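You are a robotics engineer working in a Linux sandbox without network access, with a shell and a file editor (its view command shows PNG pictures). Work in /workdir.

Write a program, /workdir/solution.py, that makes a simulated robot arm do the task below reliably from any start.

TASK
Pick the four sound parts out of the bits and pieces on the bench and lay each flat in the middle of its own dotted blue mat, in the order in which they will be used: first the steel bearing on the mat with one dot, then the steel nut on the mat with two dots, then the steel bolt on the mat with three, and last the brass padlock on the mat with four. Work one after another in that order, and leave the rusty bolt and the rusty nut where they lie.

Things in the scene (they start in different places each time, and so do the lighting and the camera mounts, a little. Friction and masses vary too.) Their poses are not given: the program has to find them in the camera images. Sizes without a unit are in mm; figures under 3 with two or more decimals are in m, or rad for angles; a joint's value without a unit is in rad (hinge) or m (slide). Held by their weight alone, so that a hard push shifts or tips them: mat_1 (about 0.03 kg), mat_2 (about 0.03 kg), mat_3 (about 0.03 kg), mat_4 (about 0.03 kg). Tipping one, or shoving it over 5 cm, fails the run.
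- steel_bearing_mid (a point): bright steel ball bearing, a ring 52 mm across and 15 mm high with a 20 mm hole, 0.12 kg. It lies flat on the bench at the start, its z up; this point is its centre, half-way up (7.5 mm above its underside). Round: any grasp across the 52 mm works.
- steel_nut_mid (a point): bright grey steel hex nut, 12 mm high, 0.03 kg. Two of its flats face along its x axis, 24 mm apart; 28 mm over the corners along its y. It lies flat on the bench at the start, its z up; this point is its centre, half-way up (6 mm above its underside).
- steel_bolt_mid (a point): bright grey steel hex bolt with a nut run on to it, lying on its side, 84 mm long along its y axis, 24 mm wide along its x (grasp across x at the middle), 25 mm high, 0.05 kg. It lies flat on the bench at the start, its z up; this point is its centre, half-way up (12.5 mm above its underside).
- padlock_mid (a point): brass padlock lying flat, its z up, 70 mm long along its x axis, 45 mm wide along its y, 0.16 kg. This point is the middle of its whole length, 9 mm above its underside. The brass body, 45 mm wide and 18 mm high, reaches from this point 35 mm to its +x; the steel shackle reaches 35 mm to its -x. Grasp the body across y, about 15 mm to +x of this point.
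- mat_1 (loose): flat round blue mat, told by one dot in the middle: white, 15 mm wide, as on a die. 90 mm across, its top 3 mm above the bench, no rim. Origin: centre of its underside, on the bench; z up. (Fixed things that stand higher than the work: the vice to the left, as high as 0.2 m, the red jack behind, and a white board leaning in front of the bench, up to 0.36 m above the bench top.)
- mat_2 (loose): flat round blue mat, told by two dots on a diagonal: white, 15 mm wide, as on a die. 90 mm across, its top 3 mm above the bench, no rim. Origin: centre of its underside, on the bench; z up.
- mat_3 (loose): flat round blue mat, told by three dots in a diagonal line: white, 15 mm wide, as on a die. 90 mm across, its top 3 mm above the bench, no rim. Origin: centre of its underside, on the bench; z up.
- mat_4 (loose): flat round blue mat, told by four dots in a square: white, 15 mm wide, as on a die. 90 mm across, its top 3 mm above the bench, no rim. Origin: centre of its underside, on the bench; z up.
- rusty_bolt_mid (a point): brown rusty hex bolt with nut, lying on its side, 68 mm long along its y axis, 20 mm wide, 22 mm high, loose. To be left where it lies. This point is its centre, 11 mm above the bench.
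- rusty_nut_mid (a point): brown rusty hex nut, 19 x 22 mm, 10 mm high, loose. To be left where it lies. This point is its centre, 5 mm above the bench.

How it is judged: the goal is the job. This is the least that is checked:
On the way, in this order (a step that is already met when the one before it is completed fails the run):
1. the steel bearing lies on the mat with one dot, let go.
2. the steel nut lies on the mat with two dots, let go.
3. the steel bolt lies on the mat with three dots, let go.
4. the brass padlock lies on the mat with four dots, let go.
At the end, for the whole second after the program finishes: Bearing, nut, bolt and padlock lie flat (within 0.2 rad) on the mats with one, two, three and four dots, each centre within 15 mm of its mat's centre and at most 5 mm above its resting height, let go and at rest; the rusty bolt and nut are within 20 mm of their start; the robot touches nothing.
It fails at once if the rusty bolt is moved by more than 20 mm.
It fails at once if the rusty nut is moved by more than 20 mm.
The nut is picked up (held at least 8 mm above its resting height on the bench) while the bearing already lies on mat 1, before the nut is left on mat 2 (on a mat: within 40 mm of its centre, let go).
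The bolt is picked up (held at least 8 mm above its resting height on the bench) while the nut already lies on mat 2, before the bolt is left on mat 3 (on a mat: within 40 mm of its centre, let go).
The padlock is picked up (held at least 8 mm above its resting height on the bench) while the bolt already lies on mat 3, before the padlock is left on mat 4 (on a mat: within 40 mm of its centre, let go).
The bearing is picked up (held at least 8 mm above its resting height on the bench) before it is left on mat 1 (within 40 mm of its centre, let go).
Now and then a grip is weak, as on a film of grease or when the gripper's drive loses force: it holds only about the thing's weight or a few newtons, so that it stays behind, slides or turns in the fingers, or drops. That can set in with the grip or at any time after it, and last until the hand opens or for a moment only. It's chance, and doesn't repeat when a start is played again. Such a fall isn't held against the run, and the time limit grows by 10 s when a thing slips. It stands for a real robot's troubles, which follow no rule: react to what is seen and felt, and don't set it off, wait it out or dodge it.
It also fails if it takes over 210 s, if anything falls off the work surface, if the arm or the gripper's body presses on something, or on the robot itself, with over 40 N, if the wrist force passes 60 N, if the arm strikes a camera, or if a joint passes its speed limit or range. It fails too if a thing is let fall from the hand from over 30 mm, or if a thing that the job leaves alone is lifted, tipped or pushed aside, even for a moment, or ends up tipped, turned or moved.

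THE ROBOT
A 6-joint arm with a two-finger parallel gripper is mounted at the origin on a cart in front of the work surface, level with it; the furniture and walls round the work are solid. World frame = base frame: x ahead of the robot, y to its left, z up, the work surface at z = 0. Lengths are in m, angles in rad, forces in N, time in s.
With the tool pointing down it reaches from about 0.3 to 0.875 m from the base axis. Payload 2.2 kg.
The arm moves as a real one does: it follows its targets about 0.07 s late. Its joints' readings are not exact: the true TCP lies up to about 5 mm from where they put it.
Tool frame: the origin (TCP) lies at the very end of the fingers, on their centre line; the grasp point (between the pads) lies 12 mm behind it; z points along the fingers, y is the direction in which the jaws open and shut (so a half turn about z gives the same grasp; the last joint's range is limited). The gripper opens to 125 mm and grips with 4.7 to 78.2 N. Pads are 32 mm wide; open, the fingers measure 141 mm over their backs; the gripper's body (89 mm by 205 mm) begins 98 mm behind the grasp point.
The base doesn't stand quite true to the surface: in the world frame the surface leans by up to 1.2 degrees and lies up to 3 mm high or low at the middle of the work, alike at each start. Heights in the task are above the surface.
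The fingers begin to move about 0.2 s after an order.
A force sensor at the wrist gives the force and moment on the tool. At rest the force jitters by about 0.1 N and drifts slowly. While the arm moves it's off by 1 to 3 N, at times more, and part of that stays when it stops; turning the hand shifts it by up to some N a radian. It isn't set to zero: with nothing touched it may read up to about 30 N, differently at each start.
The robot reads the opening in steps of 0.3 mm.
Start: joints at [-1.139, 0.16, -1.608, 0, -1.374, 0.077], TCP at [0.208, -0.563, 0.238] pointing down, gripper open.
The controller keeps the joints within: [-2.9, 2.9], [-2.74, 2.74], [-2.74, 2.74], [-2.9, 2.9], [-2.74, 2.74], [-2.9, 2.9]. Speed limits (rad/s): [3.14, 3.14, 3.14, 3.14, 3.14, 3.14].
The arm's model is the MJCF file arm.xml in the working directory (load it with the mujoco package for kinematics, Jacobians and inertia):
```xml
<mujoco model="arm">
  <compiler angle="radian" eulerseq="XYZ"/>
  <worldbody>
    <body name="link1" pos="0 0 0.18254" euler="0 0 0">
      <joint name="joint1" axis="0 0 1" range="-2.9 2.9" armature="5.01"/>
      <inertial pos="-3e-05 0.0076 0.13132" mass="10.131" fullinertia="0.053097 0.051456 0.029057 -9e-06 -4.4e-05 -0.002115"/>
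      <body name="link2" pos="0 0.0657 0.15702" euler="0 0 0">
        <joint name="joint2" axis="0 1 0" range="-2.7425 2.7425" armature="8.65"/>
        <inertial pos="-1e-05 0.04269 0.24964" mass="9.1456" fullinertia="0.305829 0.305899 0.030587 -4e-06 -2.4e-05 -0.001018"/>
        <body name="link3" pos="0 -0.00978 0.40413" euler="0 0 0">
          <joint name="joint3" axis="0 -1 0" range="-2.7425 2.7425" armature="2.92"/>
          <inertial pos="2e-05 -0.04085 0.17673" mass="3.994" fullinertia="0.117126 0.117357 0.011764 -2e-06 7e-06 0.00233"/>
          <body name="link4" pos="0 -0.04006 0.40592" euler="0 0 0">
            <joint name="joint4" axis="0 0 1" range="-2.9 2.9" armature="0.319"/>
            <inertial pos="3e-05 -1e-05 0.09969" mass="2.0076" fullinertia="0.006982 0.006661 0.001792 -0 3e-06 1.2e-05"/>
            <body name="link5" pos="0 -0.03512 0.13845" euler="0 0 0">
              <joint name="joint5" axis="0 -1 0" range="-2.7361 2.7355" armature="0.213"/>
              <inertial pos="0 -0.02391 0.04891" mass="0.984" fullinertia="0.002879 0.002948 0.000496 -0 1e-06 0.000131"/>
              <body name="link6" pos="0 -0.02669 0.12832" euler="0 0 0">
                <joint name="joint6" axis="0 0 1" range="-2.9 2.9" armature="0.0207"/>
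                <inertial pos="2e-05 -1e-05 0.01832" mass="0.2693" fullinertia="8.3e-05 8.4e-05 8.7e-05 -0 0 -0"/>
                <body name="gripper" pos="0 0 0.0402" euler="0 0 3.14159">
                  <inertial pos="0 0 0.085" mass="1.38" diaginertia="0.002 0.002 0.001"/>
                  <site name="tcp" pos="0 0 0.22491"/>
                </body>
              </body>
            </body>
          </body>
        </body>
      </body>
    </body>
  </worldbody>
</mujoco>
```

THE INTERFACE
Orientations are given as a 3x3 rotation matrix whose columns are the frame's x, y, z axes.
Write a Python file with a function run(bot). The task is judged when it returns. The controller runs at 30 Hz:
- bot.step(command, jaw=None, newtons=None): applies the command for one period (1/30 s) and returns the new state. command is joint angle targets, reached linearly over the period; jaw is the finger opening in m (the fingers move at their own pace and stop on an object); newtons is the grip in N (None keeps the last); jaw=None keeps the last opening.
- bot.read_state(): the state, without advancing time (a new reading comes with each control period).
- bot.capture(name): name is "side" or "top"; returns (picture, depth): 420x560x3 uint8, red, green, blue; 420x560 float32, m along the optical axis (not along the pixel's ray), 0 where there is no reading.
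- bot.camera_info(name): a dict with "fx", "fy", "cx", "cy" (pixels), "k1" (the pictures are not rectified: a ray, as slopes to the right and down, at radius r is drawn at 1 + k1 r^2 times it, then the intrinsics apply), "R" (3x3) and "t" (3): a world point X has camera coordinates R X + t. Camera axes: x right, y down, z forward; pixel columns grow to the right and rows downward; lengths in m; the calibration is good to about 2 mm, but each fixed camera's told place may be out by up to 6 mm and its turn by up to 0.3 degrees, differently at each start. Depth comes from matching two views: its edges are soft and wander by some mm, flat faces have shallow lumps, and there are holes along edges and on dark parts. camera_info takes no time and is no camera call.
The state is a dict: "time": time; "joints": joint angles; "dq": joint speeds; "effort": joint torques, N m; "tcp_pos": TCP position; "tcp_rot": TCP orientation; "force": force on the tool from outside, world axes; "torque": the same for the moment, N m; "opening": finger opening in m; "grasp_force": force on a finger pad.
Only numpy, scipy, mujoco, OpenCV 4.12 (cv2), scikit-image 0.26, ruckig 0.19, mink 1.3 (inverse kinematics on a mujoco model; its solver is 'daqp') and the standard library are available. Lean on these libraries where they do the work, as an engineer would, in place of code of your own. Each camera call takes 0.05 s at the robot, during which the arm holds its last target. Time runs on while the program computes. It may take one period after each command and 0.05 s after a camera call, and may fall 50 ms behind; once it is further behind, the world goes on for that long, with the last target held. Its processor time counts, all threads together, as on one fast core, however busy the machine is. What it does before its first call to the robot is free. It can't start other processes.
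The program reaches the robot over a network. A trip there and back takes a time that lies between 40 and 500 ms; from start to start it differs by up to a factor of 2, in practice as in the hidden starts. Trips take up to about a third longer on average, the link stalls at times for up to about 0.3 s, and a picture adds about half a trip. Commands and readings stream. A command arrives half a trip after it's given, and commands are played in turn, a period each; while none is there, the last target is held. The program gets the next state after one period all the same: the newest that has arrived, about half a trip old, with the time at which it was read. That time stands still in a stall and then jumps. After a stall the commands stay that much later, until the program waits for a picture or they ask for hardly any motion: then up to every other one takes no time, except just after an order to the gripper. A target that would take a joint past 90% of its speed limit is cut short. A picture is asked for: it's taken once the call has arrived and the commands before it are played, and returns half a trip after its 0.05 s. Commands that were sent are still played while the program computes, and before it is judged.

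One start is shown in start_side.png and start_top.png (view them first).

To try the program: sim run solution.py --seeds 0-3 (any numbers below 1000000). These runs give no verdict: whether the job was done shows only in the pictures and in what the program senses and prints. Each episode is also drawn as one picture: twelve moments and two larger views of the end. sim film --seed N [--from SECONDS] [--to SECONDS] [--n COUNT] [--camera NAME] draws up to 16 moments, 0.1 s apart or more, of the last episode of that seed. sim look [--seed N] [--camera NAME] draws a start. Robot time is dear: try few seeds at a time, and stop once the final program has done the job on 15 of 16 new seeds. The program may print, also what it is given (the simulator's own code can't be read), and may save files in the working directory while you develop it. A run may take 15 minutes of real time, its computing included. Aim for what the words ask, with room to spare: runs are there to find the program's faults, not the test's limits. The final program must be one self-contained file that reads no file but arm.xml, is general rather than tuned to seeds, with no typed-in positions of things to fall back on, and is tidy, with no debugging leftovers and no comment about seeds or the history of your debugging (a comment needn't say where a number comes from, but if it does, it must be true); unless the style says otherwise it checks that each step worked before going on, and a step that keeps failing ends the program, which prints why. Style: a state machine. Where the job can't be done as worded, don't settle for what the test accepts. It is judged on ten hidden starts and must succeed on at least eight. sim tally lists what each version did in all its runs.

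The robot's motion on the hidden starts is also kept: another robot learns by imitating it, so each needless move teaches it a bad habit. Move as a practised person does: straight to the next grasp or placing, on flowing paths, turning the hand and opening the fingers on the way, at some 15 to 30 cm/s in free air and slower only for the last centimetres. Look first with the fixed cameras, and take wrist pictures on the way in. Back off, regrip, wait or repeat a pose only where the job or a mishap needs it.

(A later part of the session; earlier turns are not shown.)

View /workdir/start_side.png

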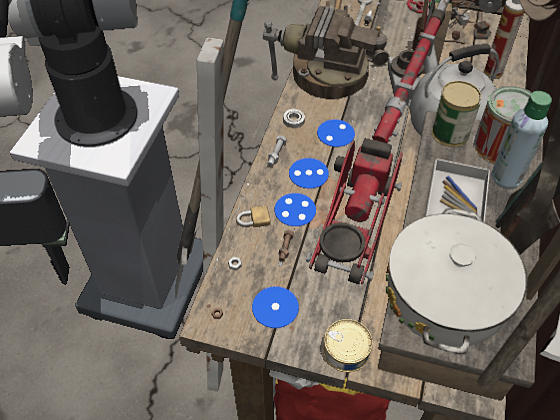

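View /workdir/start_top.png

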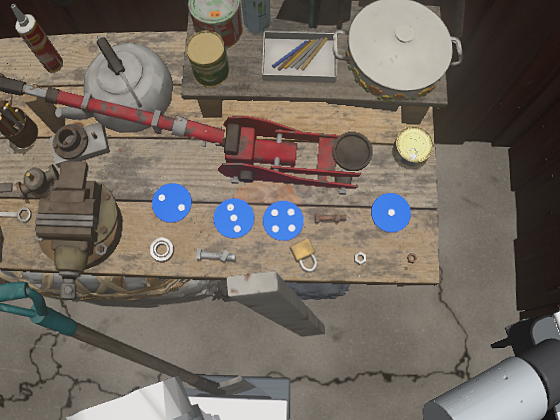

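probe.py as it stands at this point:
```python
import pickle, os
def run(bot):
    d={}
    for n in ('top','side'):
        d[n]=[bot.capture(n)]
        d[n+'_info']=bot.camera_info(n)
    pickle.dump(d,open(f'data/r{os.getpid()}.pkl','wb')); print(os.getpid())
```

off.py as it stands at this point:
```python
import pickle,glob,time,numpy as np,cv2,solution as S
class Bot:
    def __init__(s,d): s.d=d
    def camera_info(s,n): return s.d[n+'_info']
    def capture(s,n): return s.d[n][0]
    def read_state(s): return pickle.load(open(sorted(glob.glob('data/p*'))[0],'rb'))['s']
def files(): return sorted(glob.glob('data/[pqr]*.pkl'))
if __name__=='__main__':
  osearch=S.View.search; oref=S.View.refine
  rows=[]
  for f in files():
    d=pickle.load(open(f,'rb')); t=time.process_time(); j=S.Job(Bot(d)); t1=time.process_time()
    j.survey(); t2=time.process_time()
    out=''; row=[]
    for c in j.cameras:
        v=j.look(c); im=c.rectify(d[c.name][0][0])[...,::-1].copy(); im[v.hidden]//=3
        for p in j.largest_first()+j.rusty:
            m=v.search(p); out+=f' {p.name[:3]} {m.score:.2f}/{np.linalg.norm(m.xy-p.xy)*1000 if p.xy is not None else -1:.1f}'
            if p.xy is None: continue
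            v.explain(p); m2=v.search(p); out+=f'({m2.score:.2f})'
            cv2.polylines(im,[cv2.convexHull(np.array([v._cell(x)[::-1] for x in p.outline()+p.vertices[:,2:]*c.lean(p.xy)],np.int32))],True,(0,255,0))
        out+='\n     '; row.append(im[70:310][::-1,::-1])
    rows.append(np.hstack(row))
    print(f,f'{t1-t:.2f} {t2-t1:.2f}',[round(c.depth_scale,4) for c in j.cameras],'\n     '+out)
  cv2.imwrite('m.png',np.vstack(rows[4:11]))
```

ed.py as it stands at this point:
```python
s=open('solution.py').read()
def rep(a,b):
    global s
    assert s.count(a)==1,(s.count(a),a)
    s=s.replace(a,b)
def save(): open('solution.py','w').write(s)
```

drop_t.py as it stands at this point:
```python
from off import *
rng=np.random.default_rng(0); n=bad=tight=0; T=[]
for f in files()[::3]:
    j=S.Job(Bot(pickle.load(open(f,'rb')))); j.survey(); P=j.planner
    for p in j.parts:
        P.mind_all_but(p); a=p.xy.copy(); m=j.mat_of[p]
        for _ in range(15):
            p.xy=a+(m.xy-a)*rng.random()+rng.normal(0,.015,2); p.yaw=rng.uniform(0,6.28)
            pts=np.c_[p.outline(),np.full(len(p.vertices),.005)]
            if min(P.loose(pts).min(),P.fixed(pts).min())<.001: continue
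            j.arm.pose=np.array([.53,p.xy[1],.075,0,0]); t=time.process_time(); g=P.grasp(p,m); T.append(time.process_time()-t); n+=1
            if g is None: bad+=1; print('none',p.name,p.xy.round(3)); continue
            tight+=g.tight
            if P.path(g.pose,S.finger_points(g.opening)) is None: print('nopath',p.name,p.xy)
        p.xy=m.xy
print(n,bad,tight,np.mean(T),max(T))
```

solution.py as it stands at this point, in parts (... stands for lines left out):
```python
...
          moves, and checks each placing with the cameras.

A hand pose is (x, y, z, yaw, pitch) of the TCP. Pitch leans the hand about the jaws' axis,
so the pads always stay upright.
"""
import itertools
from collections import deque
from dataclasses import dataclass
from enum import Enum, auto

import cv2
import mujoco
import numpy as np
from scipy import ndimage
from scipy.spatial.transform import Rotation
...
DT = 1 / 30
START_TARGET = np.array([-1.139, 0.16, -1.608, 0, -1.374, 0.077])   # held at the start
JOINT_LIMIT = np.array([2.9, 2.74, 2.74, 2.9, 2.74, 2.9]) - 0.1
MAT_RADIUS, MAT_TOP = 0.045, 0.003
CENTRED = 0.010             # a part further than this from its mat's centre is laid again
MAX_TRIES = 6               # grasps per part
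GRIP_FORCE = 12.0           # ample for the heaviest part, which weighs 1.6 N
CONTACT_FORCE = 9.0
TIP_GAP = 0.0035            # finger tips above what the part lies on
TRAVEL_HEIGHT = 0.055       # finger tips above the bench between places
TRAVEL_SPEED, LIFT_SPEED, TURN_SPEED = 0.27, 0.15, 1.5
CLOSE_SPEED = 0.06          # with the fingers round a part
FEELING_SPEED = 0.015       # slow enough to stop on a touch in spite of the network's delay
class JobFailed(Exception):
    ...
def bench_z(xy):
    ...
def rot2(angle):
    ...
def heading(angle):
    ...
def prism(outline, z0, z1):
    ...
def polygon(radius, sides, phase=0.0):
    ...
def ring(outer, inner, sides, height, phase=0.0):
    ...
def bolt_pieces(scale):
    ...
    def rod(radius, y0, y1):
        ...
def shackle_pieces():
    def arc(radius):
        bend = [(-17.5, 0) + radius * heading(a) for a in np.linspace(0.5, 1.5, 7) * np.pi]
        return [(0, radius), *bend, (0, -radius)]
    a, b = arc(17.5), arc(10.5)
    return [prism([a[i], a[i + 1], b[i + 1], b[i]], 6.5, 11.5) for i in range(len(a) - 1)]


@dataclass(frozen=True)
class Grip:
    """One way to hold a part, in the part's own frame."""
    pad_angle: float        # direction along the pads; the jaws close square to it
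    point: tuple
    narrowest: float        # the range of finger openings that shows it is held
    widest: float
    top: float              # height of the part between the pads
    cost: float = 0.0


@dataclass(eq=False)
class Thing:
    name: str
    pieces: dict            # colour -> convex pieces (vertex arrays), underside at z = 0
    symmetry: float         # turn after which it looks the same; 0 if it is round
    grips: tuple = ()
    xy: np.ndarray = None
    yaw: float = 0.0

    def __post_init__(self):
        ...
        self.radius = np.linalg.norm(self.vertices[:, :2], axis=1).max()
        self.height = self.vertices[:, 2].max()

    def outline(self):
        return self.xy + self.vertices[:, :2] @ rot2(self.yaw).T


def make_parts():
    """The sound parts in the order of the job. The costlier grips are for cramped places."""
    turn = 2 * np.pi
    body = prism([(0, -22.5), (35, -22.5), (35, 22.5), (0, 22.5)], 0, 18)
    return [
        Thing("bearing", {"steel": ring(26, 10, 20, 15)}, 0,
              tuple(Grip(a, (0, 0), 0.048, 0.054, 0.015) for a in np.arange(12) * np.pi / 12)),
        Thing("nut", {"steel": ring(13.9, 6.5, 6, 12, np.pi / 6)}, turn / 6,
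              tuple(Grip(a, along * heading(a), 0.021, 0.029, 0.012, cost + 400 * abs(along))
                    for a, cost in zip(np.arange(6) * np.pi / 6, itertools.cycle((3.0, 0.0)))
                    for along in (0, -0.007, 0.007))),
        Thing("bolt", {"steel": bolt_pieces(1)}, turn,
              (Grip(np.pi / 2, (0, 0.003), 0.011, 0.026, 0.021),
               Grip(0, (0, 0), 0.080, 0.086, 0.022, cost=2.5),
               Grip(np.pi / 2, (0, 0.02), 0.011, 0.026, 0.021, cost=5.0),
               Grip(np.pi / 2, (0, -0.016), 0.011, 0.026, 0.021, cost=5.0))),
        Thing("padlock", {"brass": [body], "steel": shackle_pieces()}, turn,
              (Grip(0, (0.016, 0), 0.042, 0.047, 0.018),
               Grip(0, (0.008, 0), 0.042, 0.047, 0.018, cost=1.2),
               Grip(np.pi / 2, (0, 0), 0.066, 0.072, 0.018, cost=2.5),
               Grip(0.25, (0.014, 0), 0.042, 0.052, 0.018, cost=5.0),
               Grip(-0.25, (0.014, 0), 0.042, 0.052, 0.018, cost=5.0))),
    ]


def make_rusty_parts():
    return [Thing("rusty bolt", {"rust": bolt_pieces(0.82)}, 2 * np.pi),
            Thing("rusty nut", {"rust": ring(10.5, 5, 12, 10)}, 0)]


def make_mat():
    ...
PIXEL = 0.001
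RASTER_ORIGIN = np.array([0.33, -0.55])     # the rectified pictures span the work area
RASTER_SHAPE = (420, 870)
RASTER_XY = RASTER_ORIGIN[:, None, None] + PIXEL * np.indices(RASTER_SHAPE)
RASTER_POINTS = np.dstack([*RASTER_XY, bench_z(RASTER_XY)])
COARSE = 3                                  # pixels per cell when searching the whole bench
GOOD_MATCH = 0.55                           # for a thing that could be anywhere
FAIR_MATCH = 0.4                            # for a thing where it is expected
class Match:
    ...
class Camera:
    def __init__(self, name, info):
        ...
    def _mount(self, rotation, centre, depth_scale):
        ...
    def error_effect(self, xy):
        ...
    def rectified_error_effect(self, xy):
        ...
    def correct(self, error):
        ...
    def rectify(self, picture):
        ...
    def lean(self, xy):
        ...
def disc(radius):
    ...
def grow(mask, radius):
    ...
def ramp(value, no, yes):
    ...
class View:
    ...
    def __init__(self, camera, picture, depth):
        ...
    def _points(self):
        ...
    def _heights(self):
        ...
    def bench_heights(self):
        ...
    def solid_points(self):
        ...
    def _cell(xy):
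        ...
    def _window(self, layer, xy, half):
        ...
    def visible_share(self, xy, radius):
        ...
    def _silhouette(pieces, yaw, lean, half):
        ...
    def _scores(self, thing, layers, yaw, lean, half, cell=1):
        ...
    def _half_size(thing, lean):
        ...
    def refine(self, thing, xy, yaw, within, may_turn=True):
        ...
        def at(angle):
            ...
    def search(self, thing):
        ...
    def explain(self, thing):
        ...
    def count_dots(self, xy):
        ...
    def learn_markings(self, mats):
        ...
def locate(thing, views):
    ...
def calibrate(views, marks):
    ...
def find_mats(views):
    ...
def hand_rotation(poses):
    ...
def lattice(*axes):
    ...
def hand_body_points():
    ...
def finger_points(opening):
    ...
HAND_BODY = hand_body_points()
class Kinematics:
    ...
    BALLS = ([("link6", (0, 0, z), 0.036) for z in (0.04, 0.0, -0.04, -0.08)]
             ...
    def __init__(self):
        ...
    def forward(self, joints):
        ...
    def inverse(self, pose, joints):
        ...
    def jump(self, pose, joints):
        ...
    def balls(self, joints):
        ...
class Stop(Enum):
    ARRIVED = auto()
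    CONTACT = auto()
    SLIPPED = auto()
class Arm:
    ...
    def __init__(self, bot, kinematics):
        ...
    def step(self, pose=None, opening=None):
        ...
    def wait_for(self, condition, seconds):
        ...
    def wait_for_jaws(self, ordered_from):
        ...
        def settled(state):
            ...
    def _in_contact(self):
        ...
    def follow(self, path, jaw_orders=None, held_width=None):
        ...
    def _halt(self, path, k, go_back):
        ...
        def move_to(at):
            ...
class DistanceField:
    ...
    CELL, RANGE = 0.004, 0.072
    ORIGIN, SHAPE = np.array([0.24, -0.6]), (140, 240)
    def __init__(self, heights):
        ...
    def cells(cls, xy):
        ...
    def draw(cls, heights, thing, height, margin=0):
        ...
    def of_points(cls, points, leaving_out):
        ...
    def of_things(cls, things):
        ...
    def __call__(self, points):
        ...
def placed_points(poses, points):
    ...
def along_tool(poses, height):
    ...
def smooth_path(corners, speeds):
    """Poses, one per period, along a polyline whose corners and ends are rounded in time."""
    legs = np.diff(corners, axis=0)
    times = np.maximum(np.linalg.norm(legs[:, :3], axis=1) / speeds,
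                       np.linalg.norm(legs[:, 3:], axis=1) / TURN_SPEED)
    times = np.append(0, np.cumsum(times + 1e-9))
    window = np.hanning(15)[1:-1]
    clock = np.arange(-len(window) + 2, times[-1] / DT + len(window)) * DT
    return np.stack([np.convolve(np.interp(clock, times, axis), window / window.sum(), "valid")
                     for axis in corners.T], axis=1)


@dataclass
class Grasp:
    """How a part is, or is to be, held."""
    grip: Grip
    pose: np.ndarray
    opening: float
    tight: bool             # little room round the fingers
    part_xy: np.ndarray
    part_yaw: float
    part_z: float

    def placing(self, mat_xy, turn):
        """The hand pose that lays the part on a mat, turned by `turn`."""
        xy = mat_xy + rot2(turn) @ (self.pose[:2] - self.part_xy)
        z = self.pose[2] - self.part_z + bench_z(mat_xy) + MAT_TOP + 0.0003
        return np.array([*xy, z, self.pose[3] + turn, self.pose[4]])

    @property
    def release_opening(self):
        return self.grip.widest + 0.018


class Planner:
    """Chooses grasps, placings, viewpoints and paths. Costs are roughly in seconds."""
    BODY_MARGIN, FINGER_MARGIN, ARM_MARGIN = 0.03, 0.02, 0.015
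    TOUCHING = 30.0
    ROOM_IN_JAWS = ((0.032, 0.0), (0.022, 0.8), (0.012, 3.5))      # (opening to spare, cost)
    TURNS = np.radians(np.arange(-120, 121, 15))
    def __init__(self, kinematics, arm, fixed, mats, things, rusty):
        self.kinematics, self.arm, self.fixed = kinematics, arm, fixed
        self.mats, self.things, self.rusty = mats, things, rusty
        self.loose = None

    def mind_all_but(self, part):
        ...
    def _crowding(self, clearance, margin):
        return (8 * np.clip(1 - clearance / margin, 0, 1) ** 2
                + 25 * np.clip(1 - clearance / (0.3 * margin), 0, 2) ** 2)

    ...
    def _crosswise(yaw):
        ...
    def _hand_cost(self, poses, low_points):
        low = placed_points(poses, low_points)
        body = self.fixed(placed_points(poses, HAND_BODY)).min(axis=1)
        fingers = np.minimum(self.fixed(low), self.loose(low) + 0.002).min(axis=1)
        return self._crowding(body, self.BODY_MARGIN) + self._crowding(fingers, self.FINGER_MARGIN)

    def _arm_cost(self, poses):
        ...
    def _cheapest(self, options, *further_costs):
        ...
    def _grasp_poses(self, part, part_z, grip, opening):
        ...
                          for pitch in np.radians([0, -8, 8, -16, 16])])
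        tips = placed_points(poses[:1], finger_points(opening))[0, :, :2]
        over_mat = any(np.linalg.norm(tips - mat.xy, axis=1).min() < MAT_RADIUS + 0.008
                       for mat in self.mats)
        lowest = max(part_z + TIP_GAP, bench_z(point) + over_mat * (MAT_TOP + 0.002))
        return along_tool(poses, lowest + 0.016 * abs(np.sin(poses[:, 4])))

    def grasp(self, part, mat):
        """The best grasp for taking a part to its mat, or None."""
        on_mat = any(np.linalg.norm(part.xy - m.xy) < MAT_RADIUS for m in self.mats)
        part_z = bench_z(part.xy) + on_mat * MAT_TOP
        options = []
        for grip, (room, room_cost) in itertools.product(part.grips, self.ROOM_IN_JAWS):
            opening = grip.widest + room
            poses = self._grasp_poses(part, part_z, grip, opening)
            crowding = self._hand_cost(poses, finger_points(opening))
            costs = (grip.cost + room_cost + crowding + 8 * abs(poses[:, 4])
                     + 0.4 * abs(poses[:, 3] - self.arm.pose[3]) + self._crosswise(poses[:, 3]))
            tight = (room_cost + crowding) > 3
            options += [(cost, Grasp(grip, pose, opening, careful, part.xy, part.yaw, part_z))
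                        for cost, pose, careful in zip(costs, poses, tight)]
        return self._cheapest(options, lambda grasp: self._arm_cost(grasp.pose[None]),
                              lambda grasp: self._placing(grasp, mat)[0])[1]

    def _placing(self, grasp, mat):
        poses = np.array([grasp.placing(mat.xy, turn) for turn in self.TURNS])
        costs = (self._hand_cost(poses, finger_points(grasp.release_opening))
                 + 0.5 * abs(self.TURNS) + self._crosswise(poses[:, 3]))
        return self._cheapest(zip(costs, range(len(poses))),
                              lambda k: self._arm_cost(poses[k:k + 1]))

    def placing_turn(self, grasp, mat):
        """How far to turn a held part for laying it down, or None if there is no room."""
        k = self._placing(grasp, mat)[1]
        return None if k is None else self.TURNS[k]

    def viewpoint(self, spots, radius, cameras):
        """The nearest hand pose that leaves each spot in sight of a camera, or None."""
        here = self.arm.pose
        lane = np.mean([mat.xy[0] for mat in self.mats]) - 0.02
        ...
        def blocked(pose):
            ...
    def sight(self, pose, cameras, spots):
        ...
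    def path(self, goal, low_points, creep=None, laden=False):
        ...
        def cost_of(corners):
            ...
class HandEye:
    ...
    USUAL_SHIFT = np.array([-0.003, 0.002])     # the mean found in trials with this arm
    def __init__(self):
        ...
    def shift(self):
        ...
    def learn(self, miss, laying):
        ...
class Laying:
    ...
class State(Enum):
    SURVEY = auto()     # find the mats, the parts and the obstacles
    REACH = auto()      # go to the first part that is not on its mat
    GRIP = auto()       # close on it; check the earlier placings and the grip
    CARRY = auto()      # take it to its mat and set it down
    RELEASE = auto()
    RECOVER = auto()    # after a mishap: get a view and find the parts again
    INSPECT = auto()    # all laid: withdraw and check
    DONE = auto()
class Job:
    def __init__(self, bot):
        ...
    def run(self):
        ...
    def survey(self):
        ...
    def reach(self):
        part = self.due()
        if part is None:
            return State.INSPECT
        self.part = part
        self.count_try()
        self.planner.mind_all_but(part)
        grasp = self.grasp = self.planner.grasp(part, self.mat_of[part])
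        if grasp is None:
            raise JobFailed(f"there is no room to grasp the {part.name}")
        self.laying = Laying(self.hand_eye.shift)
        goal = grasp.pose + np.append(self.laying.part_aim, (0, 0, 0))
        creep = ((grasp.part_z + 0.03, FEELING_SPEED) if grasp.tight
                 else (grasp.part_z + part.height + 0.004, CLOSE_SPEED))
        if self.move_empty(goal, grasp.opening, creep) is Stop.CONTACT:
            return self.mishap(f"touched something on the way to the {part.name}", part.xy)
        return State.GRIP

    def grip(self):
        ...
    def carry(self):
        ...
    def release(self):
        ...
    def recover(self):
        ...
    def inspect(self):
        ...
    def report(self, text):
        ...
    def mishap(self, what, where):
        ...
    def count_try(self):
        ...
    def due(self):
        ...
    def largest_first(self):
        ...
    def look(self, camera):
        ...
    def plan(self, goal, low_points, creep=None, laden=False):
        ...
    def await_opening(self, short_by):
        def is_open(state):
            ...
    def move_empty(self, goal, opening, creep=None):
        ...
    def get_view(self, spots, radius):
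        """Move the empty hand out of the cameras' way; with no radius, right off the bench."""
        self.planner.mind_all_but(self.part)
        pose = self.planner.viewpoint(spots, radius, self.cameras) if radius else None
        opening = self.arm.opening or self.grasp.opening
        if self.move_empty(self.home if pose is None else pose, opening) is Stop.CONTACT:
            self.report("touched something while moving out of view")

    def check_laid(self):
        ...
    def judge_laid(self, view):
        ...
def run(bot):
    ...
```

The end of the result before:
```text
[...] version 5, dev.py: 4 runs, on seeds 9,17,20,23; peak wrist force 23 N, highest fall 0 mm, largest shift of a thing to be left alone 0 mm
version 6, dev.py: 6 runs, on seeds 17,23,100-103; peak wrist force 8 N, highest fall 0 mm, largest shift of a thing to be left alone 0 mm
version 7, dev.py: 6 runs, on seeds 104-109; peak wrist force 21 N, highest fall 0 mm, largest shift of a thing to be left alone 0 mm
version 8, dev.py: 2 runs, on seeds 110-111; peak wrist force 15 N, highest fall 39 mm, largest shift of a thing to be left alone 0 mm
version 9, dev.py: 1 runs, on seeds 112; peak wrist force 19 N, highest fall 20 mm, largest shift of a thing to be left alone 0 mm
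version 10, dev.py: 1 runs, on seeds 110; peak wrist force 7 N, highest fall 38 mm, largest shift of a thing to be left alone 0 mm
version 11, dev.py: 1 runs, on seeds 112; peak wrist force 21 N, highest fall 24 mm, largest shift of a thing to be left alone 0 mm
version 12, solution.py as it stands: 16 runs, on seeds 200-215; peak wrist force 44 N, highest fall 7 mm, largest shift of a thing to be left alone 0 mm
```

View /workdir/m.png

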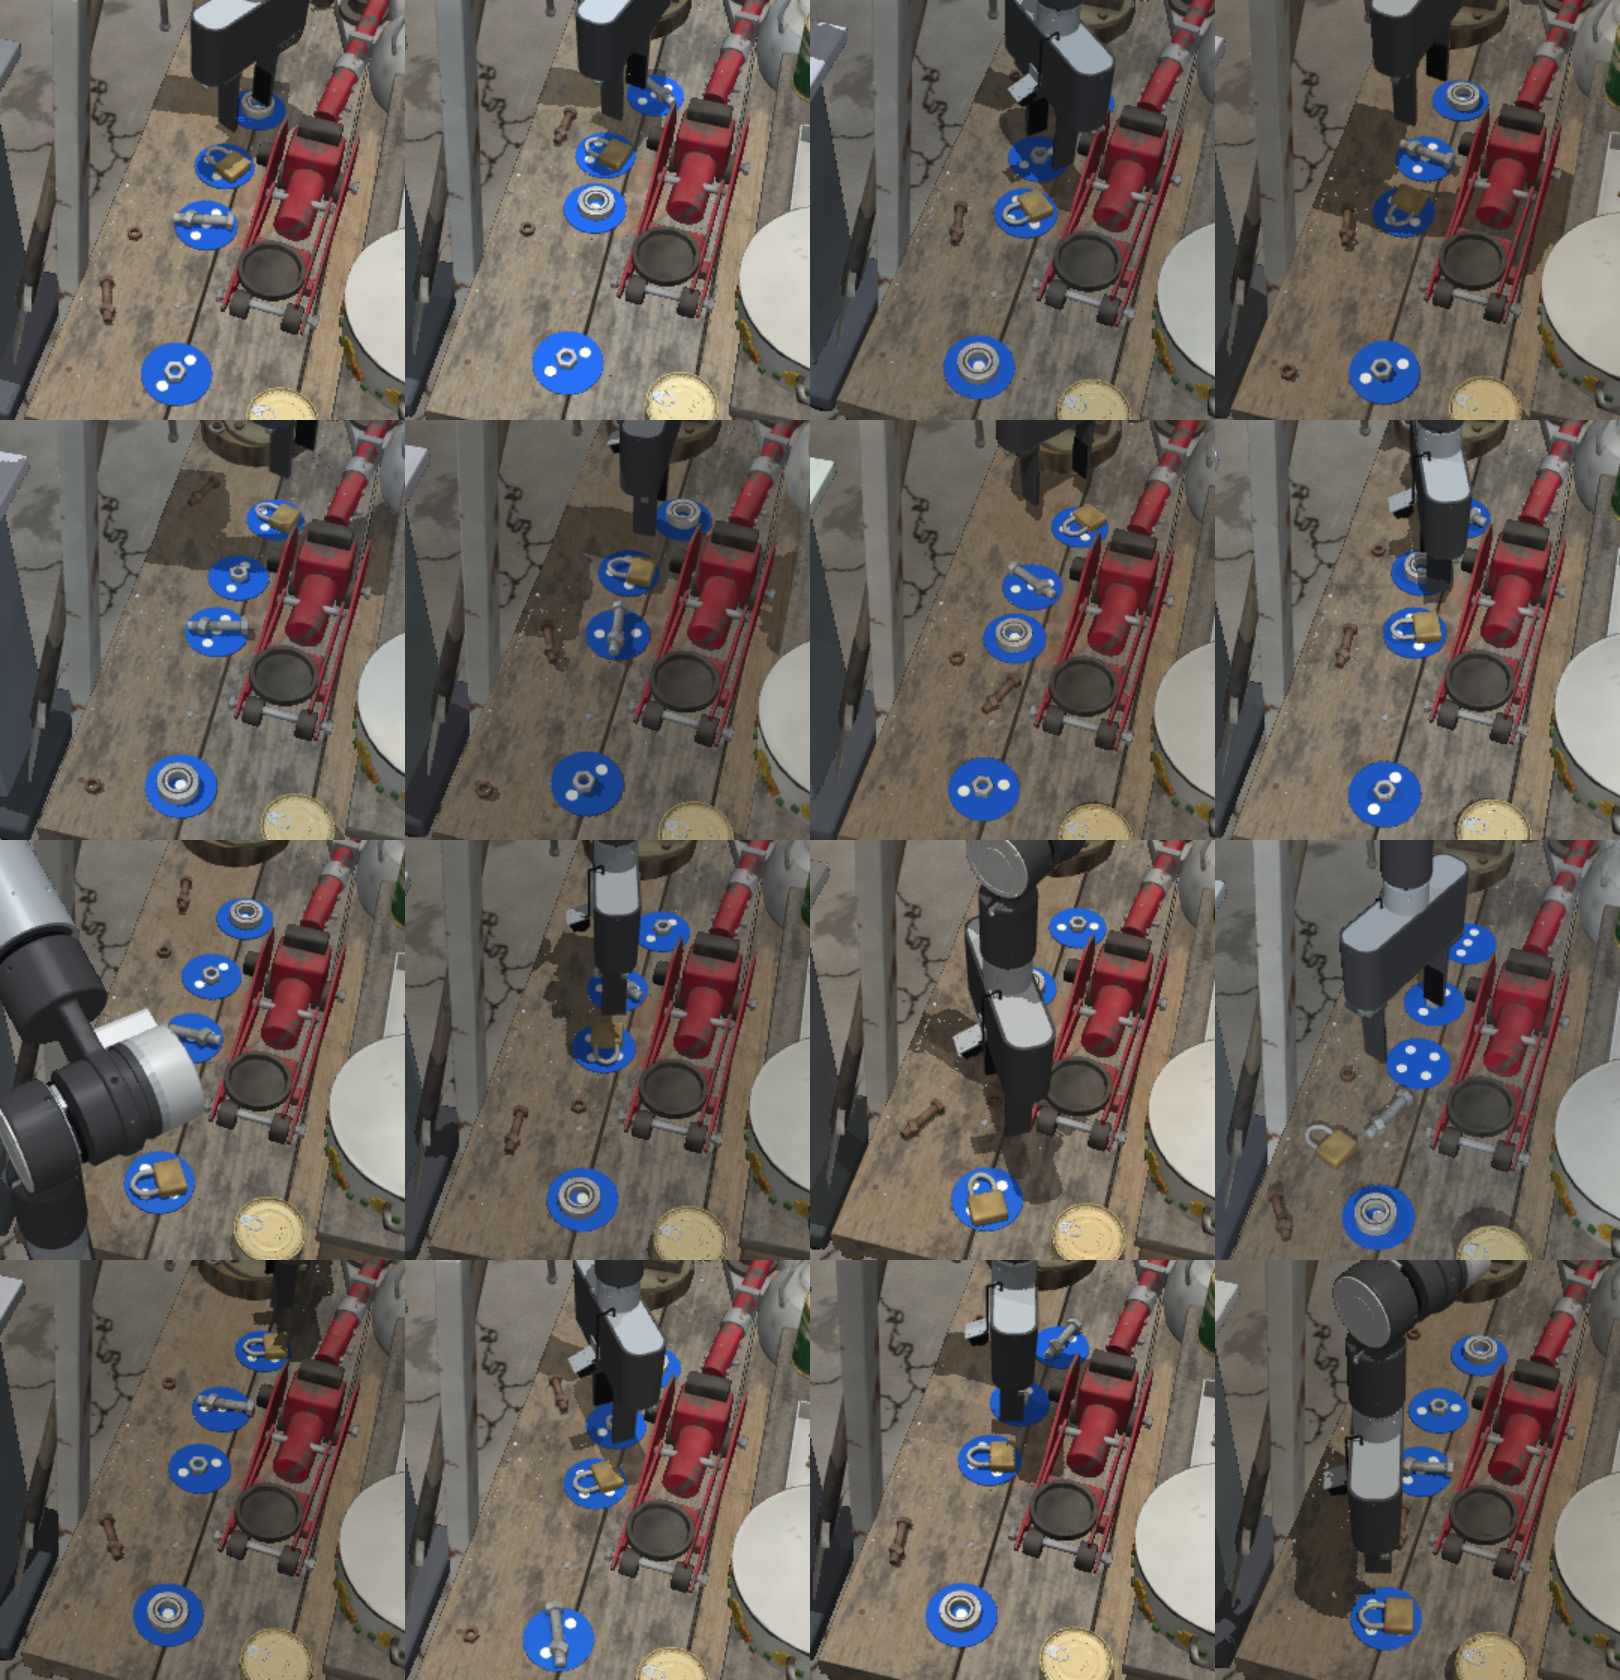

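```bash
cd /workdir; sim film --seed 211 --from 20.4 --to 22.2 --n 6 --camera side; python mkdev.py; mv logs/* old/; cat > probe.py <<'E'
import pickle
def run(bot):
    d={}
    for n in ('top','side'):
        d[n]=[bot.capture(n)]; d[n+'_info']=bot.camera_info(n)
    pickle.dump(d,open('data/r211.pkl','wb'))
E
ls -t pics | head -1
```

```text
picture: /workdir/pics/part_0_211.png
part_0_211.png
```

View /workdir/pics/part_0_211.png

```bash
cd /workdir; sim run probe.py --seeds 211 | head -1; python - <<'E'
from off import *
d=pickle.load(open('data/r211.pkl','rb')); j=S.Job(Bot(d)); j.survey(); P=j.planner
for t in P.things: print(t.name,t.xy,np.degrees(t.yaw))
for p in j.parts[:2]: p.xy=j.mat_of[p].xy
p=j.parts[2]; j.arm.pose=np.array([.55,-.03,.006,0,0]); P.mind_all_but(p); g=P.grasp(p,j.mat_of[p]); print(g)
lp=S.placed_points(g.pose[None],S.finger_points(g.opening)); hb=S.placed_points(g.pose[None],S.HAND_BODY); print(P.fixed(lp).min(),P.loose(lp).min(),P.fixed(hb).min())
H=(P.fixed.distance<1e-4).sum(0)*.004
im=cv2.resize(cv2.applyColorMap((np.clip(H/.15,0,1)*255).astype(np.uint8),cv2.COLORMAP_JET),None,fx=16,fy=16,interpolation=0)
px=lambda x:tuple((((x[:2]-P.fixed.ORIGIN)/.004+.5)*16)[::-1].astype(int).tolist())
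for x in lp[0][::4]: cv2.circle(im,px(x),4,(255,255,255),-1)
for x in hb[0]: cv2.circle(im,px(x),3,(0,0,0),-1)
for t in P.things:
    for x in t.outline(): cv2.circle(im,px(x),2,(0,255,255),-1)
im=im[40*16:110*16,55*16:120*16][::-1,::-1]
c=j.cameras[0]; o=cv2.resize(c.rectify(d['top'][0][0])[68:348,168:428,::-1],None,fx=4,fy=4)[::-1,::-1]
cv2.imwrite('m.png',np.hstack([im,o]))
E
```

View /workdir/m.png

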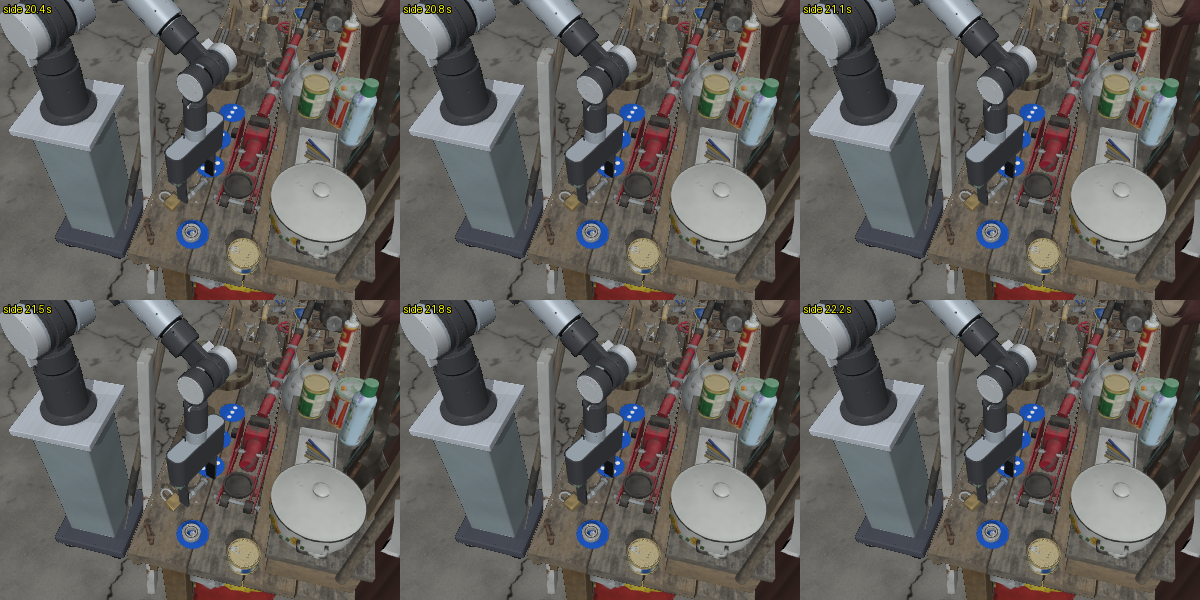

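```text
seed 211: ran (2.58 s)
bearing [0.46   0.1235] 0.0
nut [0.4585 0.0055] 19.0
bolt [ 0.5385 -0.246 ] 336.0
padlock [ 0.4675 -0.299 ] 334.0
rusty bolt [ 0.45   -0.4225] 31.999999999999993
rusty nut [ 0.4665 -0.1875] 0.0
Grasp(grip=Grip(pad_angle=0, point=(0, 0), narrowest=0.08, widest=0.086, top=0.022, cost=2.5), pose=array([ 0.5385    , -0.246     ,  0.0024342 , -0.41887902,  0.        ]), opening=0.118, tight=np.True_, part_xy=array([ 0.5385, -0.246 ]), part_yaw=np.float64(5.8643062867009474), part_z=np.float64(-0.0025658000000000005))
0.0317697 0.0 0.035878476
```

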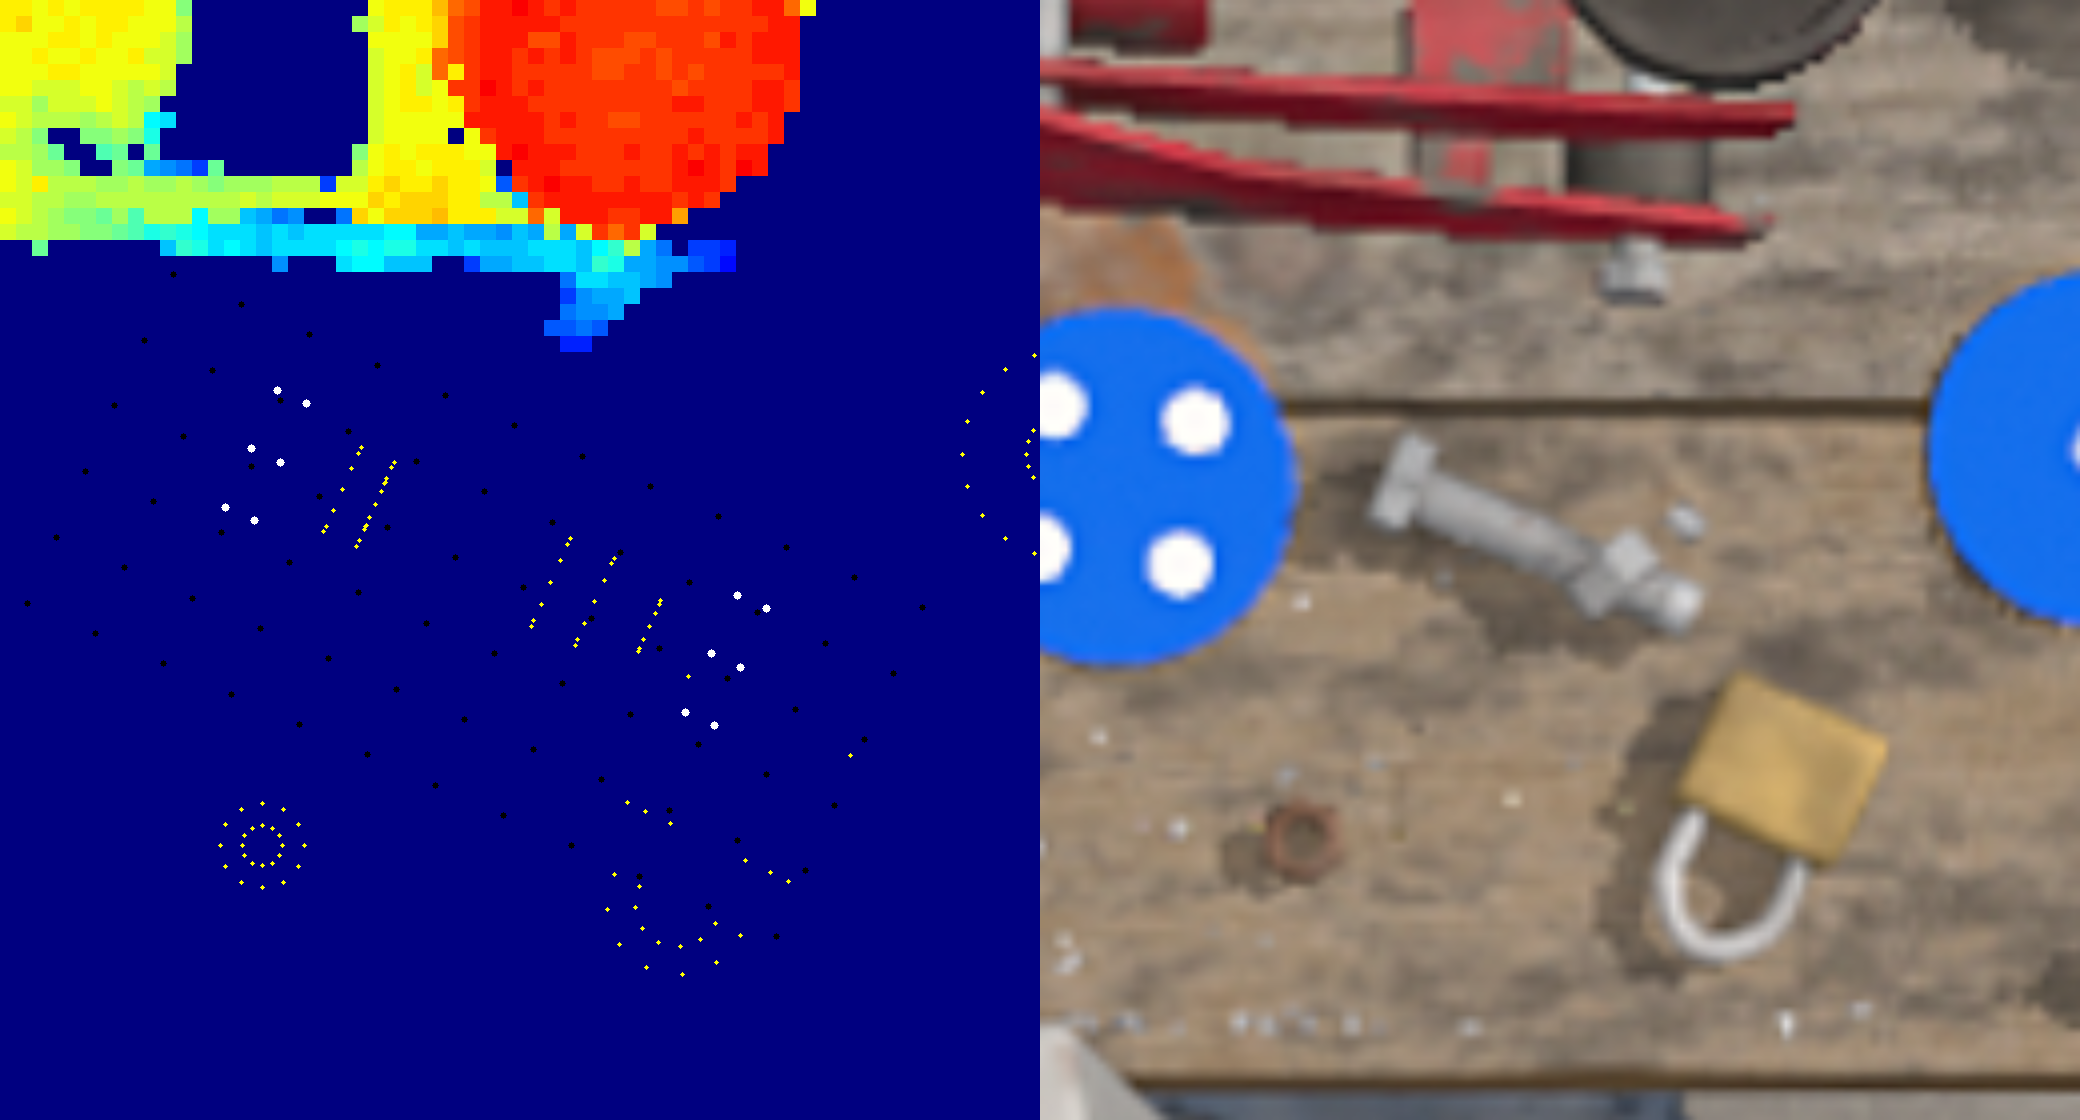

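```bash
cd /workdir; cp solution.py sol_v12.py; python - <<'E'
from ed import *
import ed
def between(a,b,new):
    i=ed.s.index(a); k=ed.s.index(b,i); ed.s=ed.s[:i]+new+ed.s[k:]
rep("from dataclasses import dataclass\n","from dataclasses import dataclass, replace\n")
rep('''    cost: float = 0.0

''','''    cost: float = 0.0

    def variants(self, slides, skews=()):
        """This grip, and costlier ones slid along the pads or turned, for cramped places."""
        return tuple(
            replace(self, pad_angle=self.pad_angle + skew,
                    point=tuple(self.point + slide * heading(self.pad_angle)),
                    widest=self.widest + 0.02 * abs(skew),
                    cost=self.cost + 200 * abs(slide) + 12 * abs(skew))
            for slide in (0, *slides) for skew in (0, *skews))

''')
between("def make_parts():","def make_rusty_parts",'''def make_parts():
    """The sound parts in the order of the job."""
    square, turn = np.pi / 2, 2 * np.pi
    round_grips = tuple(Grip(k * np.pi / 12, (0, 0), 0.048, 0.054, 0.015) for k in range(12))
    flats = [Grip(a, (0, 0), 0.021, 0.029, 0.012) for a in np.radians([30, 90, 150])]
    corners = [Grip(a, (0, 0), 0.021, 0.029, 0.012, cost=3) for a in np.radians([0, 60, 120])]
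    across_bolt = Grip(square, (0, 0.003), 0.011, 0.026, 0.021)
    bolt_ends = Grip(0, (0, 0), 0.080, 0.086, 0.022, cost=2.5)
    across_body = Grip(0, (0.016, 0), 0.042, 0.047, 0.018)
    padlock_ends = Grip(square, (0, 0), 0.066, 0.072, 0.018, cost=2.5)
    body = prism([(0, -22.5), (35, -22.5), (35, 22.5), (0, 22.5)], 0, 18)
    either_way = (-0.007, 0.007)
    return [
        Thing("bearing", {"steel": ring(26, 10, 20, 15)}, 0, round_grips),
        Thing("nut", {"steel": ring(13.9, 6.5, 6, 12, np.pi / 6)}, turn / 6,
              sum((grip.variants(either_way) for grip in flats + corners), ())),
        Thing("bolt", {"steel": bolt_pieces(1)}, turn,
              across_bolt.variants((-0.019, 0.017))
              + bolt_ends.variants((*either_way, -0.012, 0.012), (-0.18, 0.18))),
        Thing("padlock", {"brass": [body], "steel": shackle_pieces()}, turn,
              across_body.variants((-0.008, 0.008), (-0.25, 0.25))
              + padlock_ends.variants(either_way)),
    ]


''')
rep('''        fingers = np.minimum(self.fixed(low), self.loose(low) + 0.002).min(axis=1)
        return self._crowding(body, self.BODY_MARGIN) + self._crowding(fingers, self.FINGER_MARGIN)
''','''        fingers = np.minimum(self.fixed(low), self.loose(low)).min(axis=1)
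        return self._crowding(body, self.BODY_MARGIN) + self._crowding(fingers, self.FINGER_MARGIN)
''')
rep('''                + 25 * np.clip(1 - clearance / (0.3 * margin), 0, 2) ** 2)
''','''                + 25 * np.clip(1 - clearance / (0.4 * margin), 0, 1) ** 2
                + self.TOUCHING * (clearance < 0.002))
''')
rep("FINGER_MARGIN, ARM_MARGIN = 0.03, 0.02, 0.015","FINGER_MARGIN, ARM_MARGIN = 0.03, 0.018, 0.015")
between("    def grasp(self, part, mat):","    def _placing(self",'''    def grasp(self, part, mat):
        """The best grasp for taking a part to its mat, or None."""
        on_mat = any(np.linalg.norm(part.xy - m.xy) < MAT_RADIUS for m in self.mats)
        part_z = bench_z(part.xy) + on_mat * MAT_TOP
        best_for = {}

        def best_pose_cost(way):
            grip, room = way
            opening = grip.widest + room
            poses = self._grasp_poses(part, part_z, grip, opening)
            crowding = self._hand_cost(poses, finger_points(opening))
            costs = (crowding + 8 * abs(poses[:, 4]) + self._crosswise(poses[:, 3])
                     + 0.4 * abs(poses[:, 3] - self.arm.pose[3]))
            for obstructed in self.obstructed:
                costs += 12 * (abs(poses - obstructed)[:, :4] < (0.005, 0.005, 1, 0.1)).all(axis=1)
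            tight = (crowding > 3) | (room < 0.02) | bool(self.obstructed)
            grasps = [Grasp(grip, pose, opening, careful, part.xy, part.yaw, part_z)
                      for pose, careful in zip(poses, tight)]
            cost, best_for[way] = self._cheapest(zip(costs, grasps),
                                                 lambda grasp: self._arm_cost(grasp.pose[None]),
                                                 lambda grasp: self._placing(grasp, mat)[0])
            return cost

        ways = [(grip.cost + room_cost, (grip, room))
                for grip in part.grips for room, room_cost in self.ROOM_IN_JAWS]
        return best_for.get(self._cheapest(ways, best_pose_cost)[1])

''')
rep('''        self.loose = None
''','''        self.loose = None
        self.obstructed = []        # grasp poses for the part in hand that ran into something
''')
rep("# grasp poses for the part in hand that ran into something","# grasp poses at which the hand has just run into something")
rep('''is Stop.CONTACT:
            return self.mishap(f"touched something on the way to the {part.name}", part.xy)
''','''is Stop.CONTACT:
            self.planner.obstructed.append(grasp.pose)
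            return self.mishap(f"touched something on the way to the {part.name}", part.xy)
        self.planner.obstructed.clear()
''')
save()
E
cat > mc.py <<'E'
from off import *
import sys
k0=int(sys.argv[1]); rng=np.random.default_rng(k0)
slots=[(.462,.125),(.462,-.002),(.462,-.187),(.464,-.305),(.458,-.42),(.544,-.247)]
def info(P,g):
    lp=S.placed_points(g.pose[None],np.vstack([S.finger_points(g.opening)])); return P.fixed(lp).min()*1e3,P.loose(lp).min()*1e3,P.fixed(S.placed_points(g.pose[None],S.HAND_BODY)).min()*1e3
n=0;T=[];nt=0
for f in files()[k0::4]:
    j=S.Job(Bot(pickle.load(open(f,'rb')))); j.survey(); P=j.planner
    for rep in range(41):
        while rep:
            for t,k in zip(P.things,rng.permutation(6)):
                t.xy=np.array(slots[k])+rng.uniform(-.012,.012,2)*(.7 if k==5 else 1); t.yaw=rng.uniform(-.6,.6)
            ok=True
            for t in P.things:
                P.mind_all_but(t); pts=np.c_[t.outline(),np.full(len(t.vertices),.005)]; ok&=min(P.loose(pts).min(),P.fixed(pts).min())>.003
            if ok: j.mat_of=dict(zip(j.parts,rng.permutation(P.mats))); break
        j.arm.pose=j.home; n+=1
        for p in j.parts:
            P.mind_all_but(p); m=j.mat_of[p]; t=time.process_time(); g=P.grasp(p,m); T.append(time.process_time()-t)
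            if g is None: print('NO GRASP',p.name,p.xy.round(3),round(np.degrees(p.yaw))); p.xy=m.xy; continue
            c=info(P,g); nt+=g.tight
            if min(c[:2])<8 or c[2]<13 or g.tight or ('211' in f and rep==0): print(f[-8:],rep,p.name,p.xy.round(3),round(np.degrees(p.yaw)),'cost',round(g.grip.cost,1),np.degrees(g.pose[3:]).round(),round(g.opening-g.grip.widest,3),np.round(c),g.tight)
            if P.path(g.pose,S.finger_points(g.opening)) is None: print('NO PATH in',p.name,p.xy)
            j.arm.pose=g.pose; turn=P.placing_turn(g,m); goal=g.placing(m.xy,turn)
            load=np.column_stack([p.outline(),g.part_z+p.vertices[:,2]]); load=(load[::3]-g.pose[:3])@S.hand_rotation(g.pose)
            if P.path(goal,np.vstack([S.finger_points(g.grip.widest),load]),None,True) is None: print('NO PATH out',p.name,p.xy)
            j.arm.pose=goal; p.xy=m.xy; p.yaw+=turn
print(n,'layouts; tight',nt,'cpu',np.mean(T),np.percentile(T,99),max(T))
E
for i in 0 1 2 3; do OMP_NUM_THREADS=1 python mc.py $i > pl$i.txt 2>&1 & done; wait; cat pl?.txt; OMP_NUM_THREADS=1 python drop_t.py
```

```text
_933.pkl 19 padlock [ 0.466 -0.181] -27 cost 0.0 [-27.   0.] 0.012 [72. 10. 46.] True
_933.pkl 27 padlock [0.454 0.123] -8 cost 0.0 [-8.  0.] 0.032 [45. 72. 11.] True
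1441.pkl 2 bolt [ 0.541 -0.24 ] 7 cost 0.0 [-83. -16.] 0.032 [20. 44. 11.] True
164 layouts; tight 3 cpu 0.04977581882164623 0.26026119745000026 0.3737212819999982
_928.pkl 27 bolt [ 0.538 -0.25 ] -29 cost 7.1 [-18.   0.] 0.032 [26.  8. 35.] False
_928.pkl 31 padlock [0.473 0.115] -13 cost 0.0 [-13.   0.] 0.032 [59. 70. 12.] False
NO GRASP padlock [ 0.473 -0.179] -24
1443.pkl 7 bolt [ 0.455 -0.197] -12 cost 2.5 [-12.   0.] 0.022 [71.  8. 28.] False
1443.pkl 40 padlock [ 0.47 -0.18] -24 cost 1.6 [-24.   0.] 0.022 [72.  8. 44.] False
164 layouts; tight 0 cpu 0.0485606347317074 0.20068369060000305 0.25342494000000215
_929.pkl 6 padlock [ 0.463 -0.18 ] -6 cost 1.6 [-6.  0.] 0.032 [72.  8. 37.] False
164 layouts; tight 0 cpu 0.05489177974542713 0.2519777096000005 0.4548262709999946
1440.pkl 31 padlock [0.474 0.009] 5 cost 1.6 [5. 0.] 0.032 [72.  7. 61.] False
r211.pkl 0 bearing [0.46  0.124] 0 cost 0.0 [-120.    0.] 0.032 [71. 72. 37.] False
r211.pkl 0 nut [0.458 0.006] 19 cost 0.0 [-131.    0.] 0.032 [72. 72. 49.] False
r211.pkl 0 bolt [ 0.538 -0.246] 336 cost 7.1 [-14.   0.] 0.032 [32. 15. 37.] False
r211.pkl 0 padlock [ 0.468 -0.299] 334 cost 0.0 [-26.  -8.] 0.032 [72. 44. 71.] False
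r211.pkl 19 padlock [0.469 0.121] 2 cost 3.0 [ 16. -16.] 0.032 [36. 23. 12.] False
164 layouts; tight 0 cpu 0.05613277674847573 0.24879118544999698 0.32886883000000466
333 0 5 0.045876248216216206 0.40197791700000085
```

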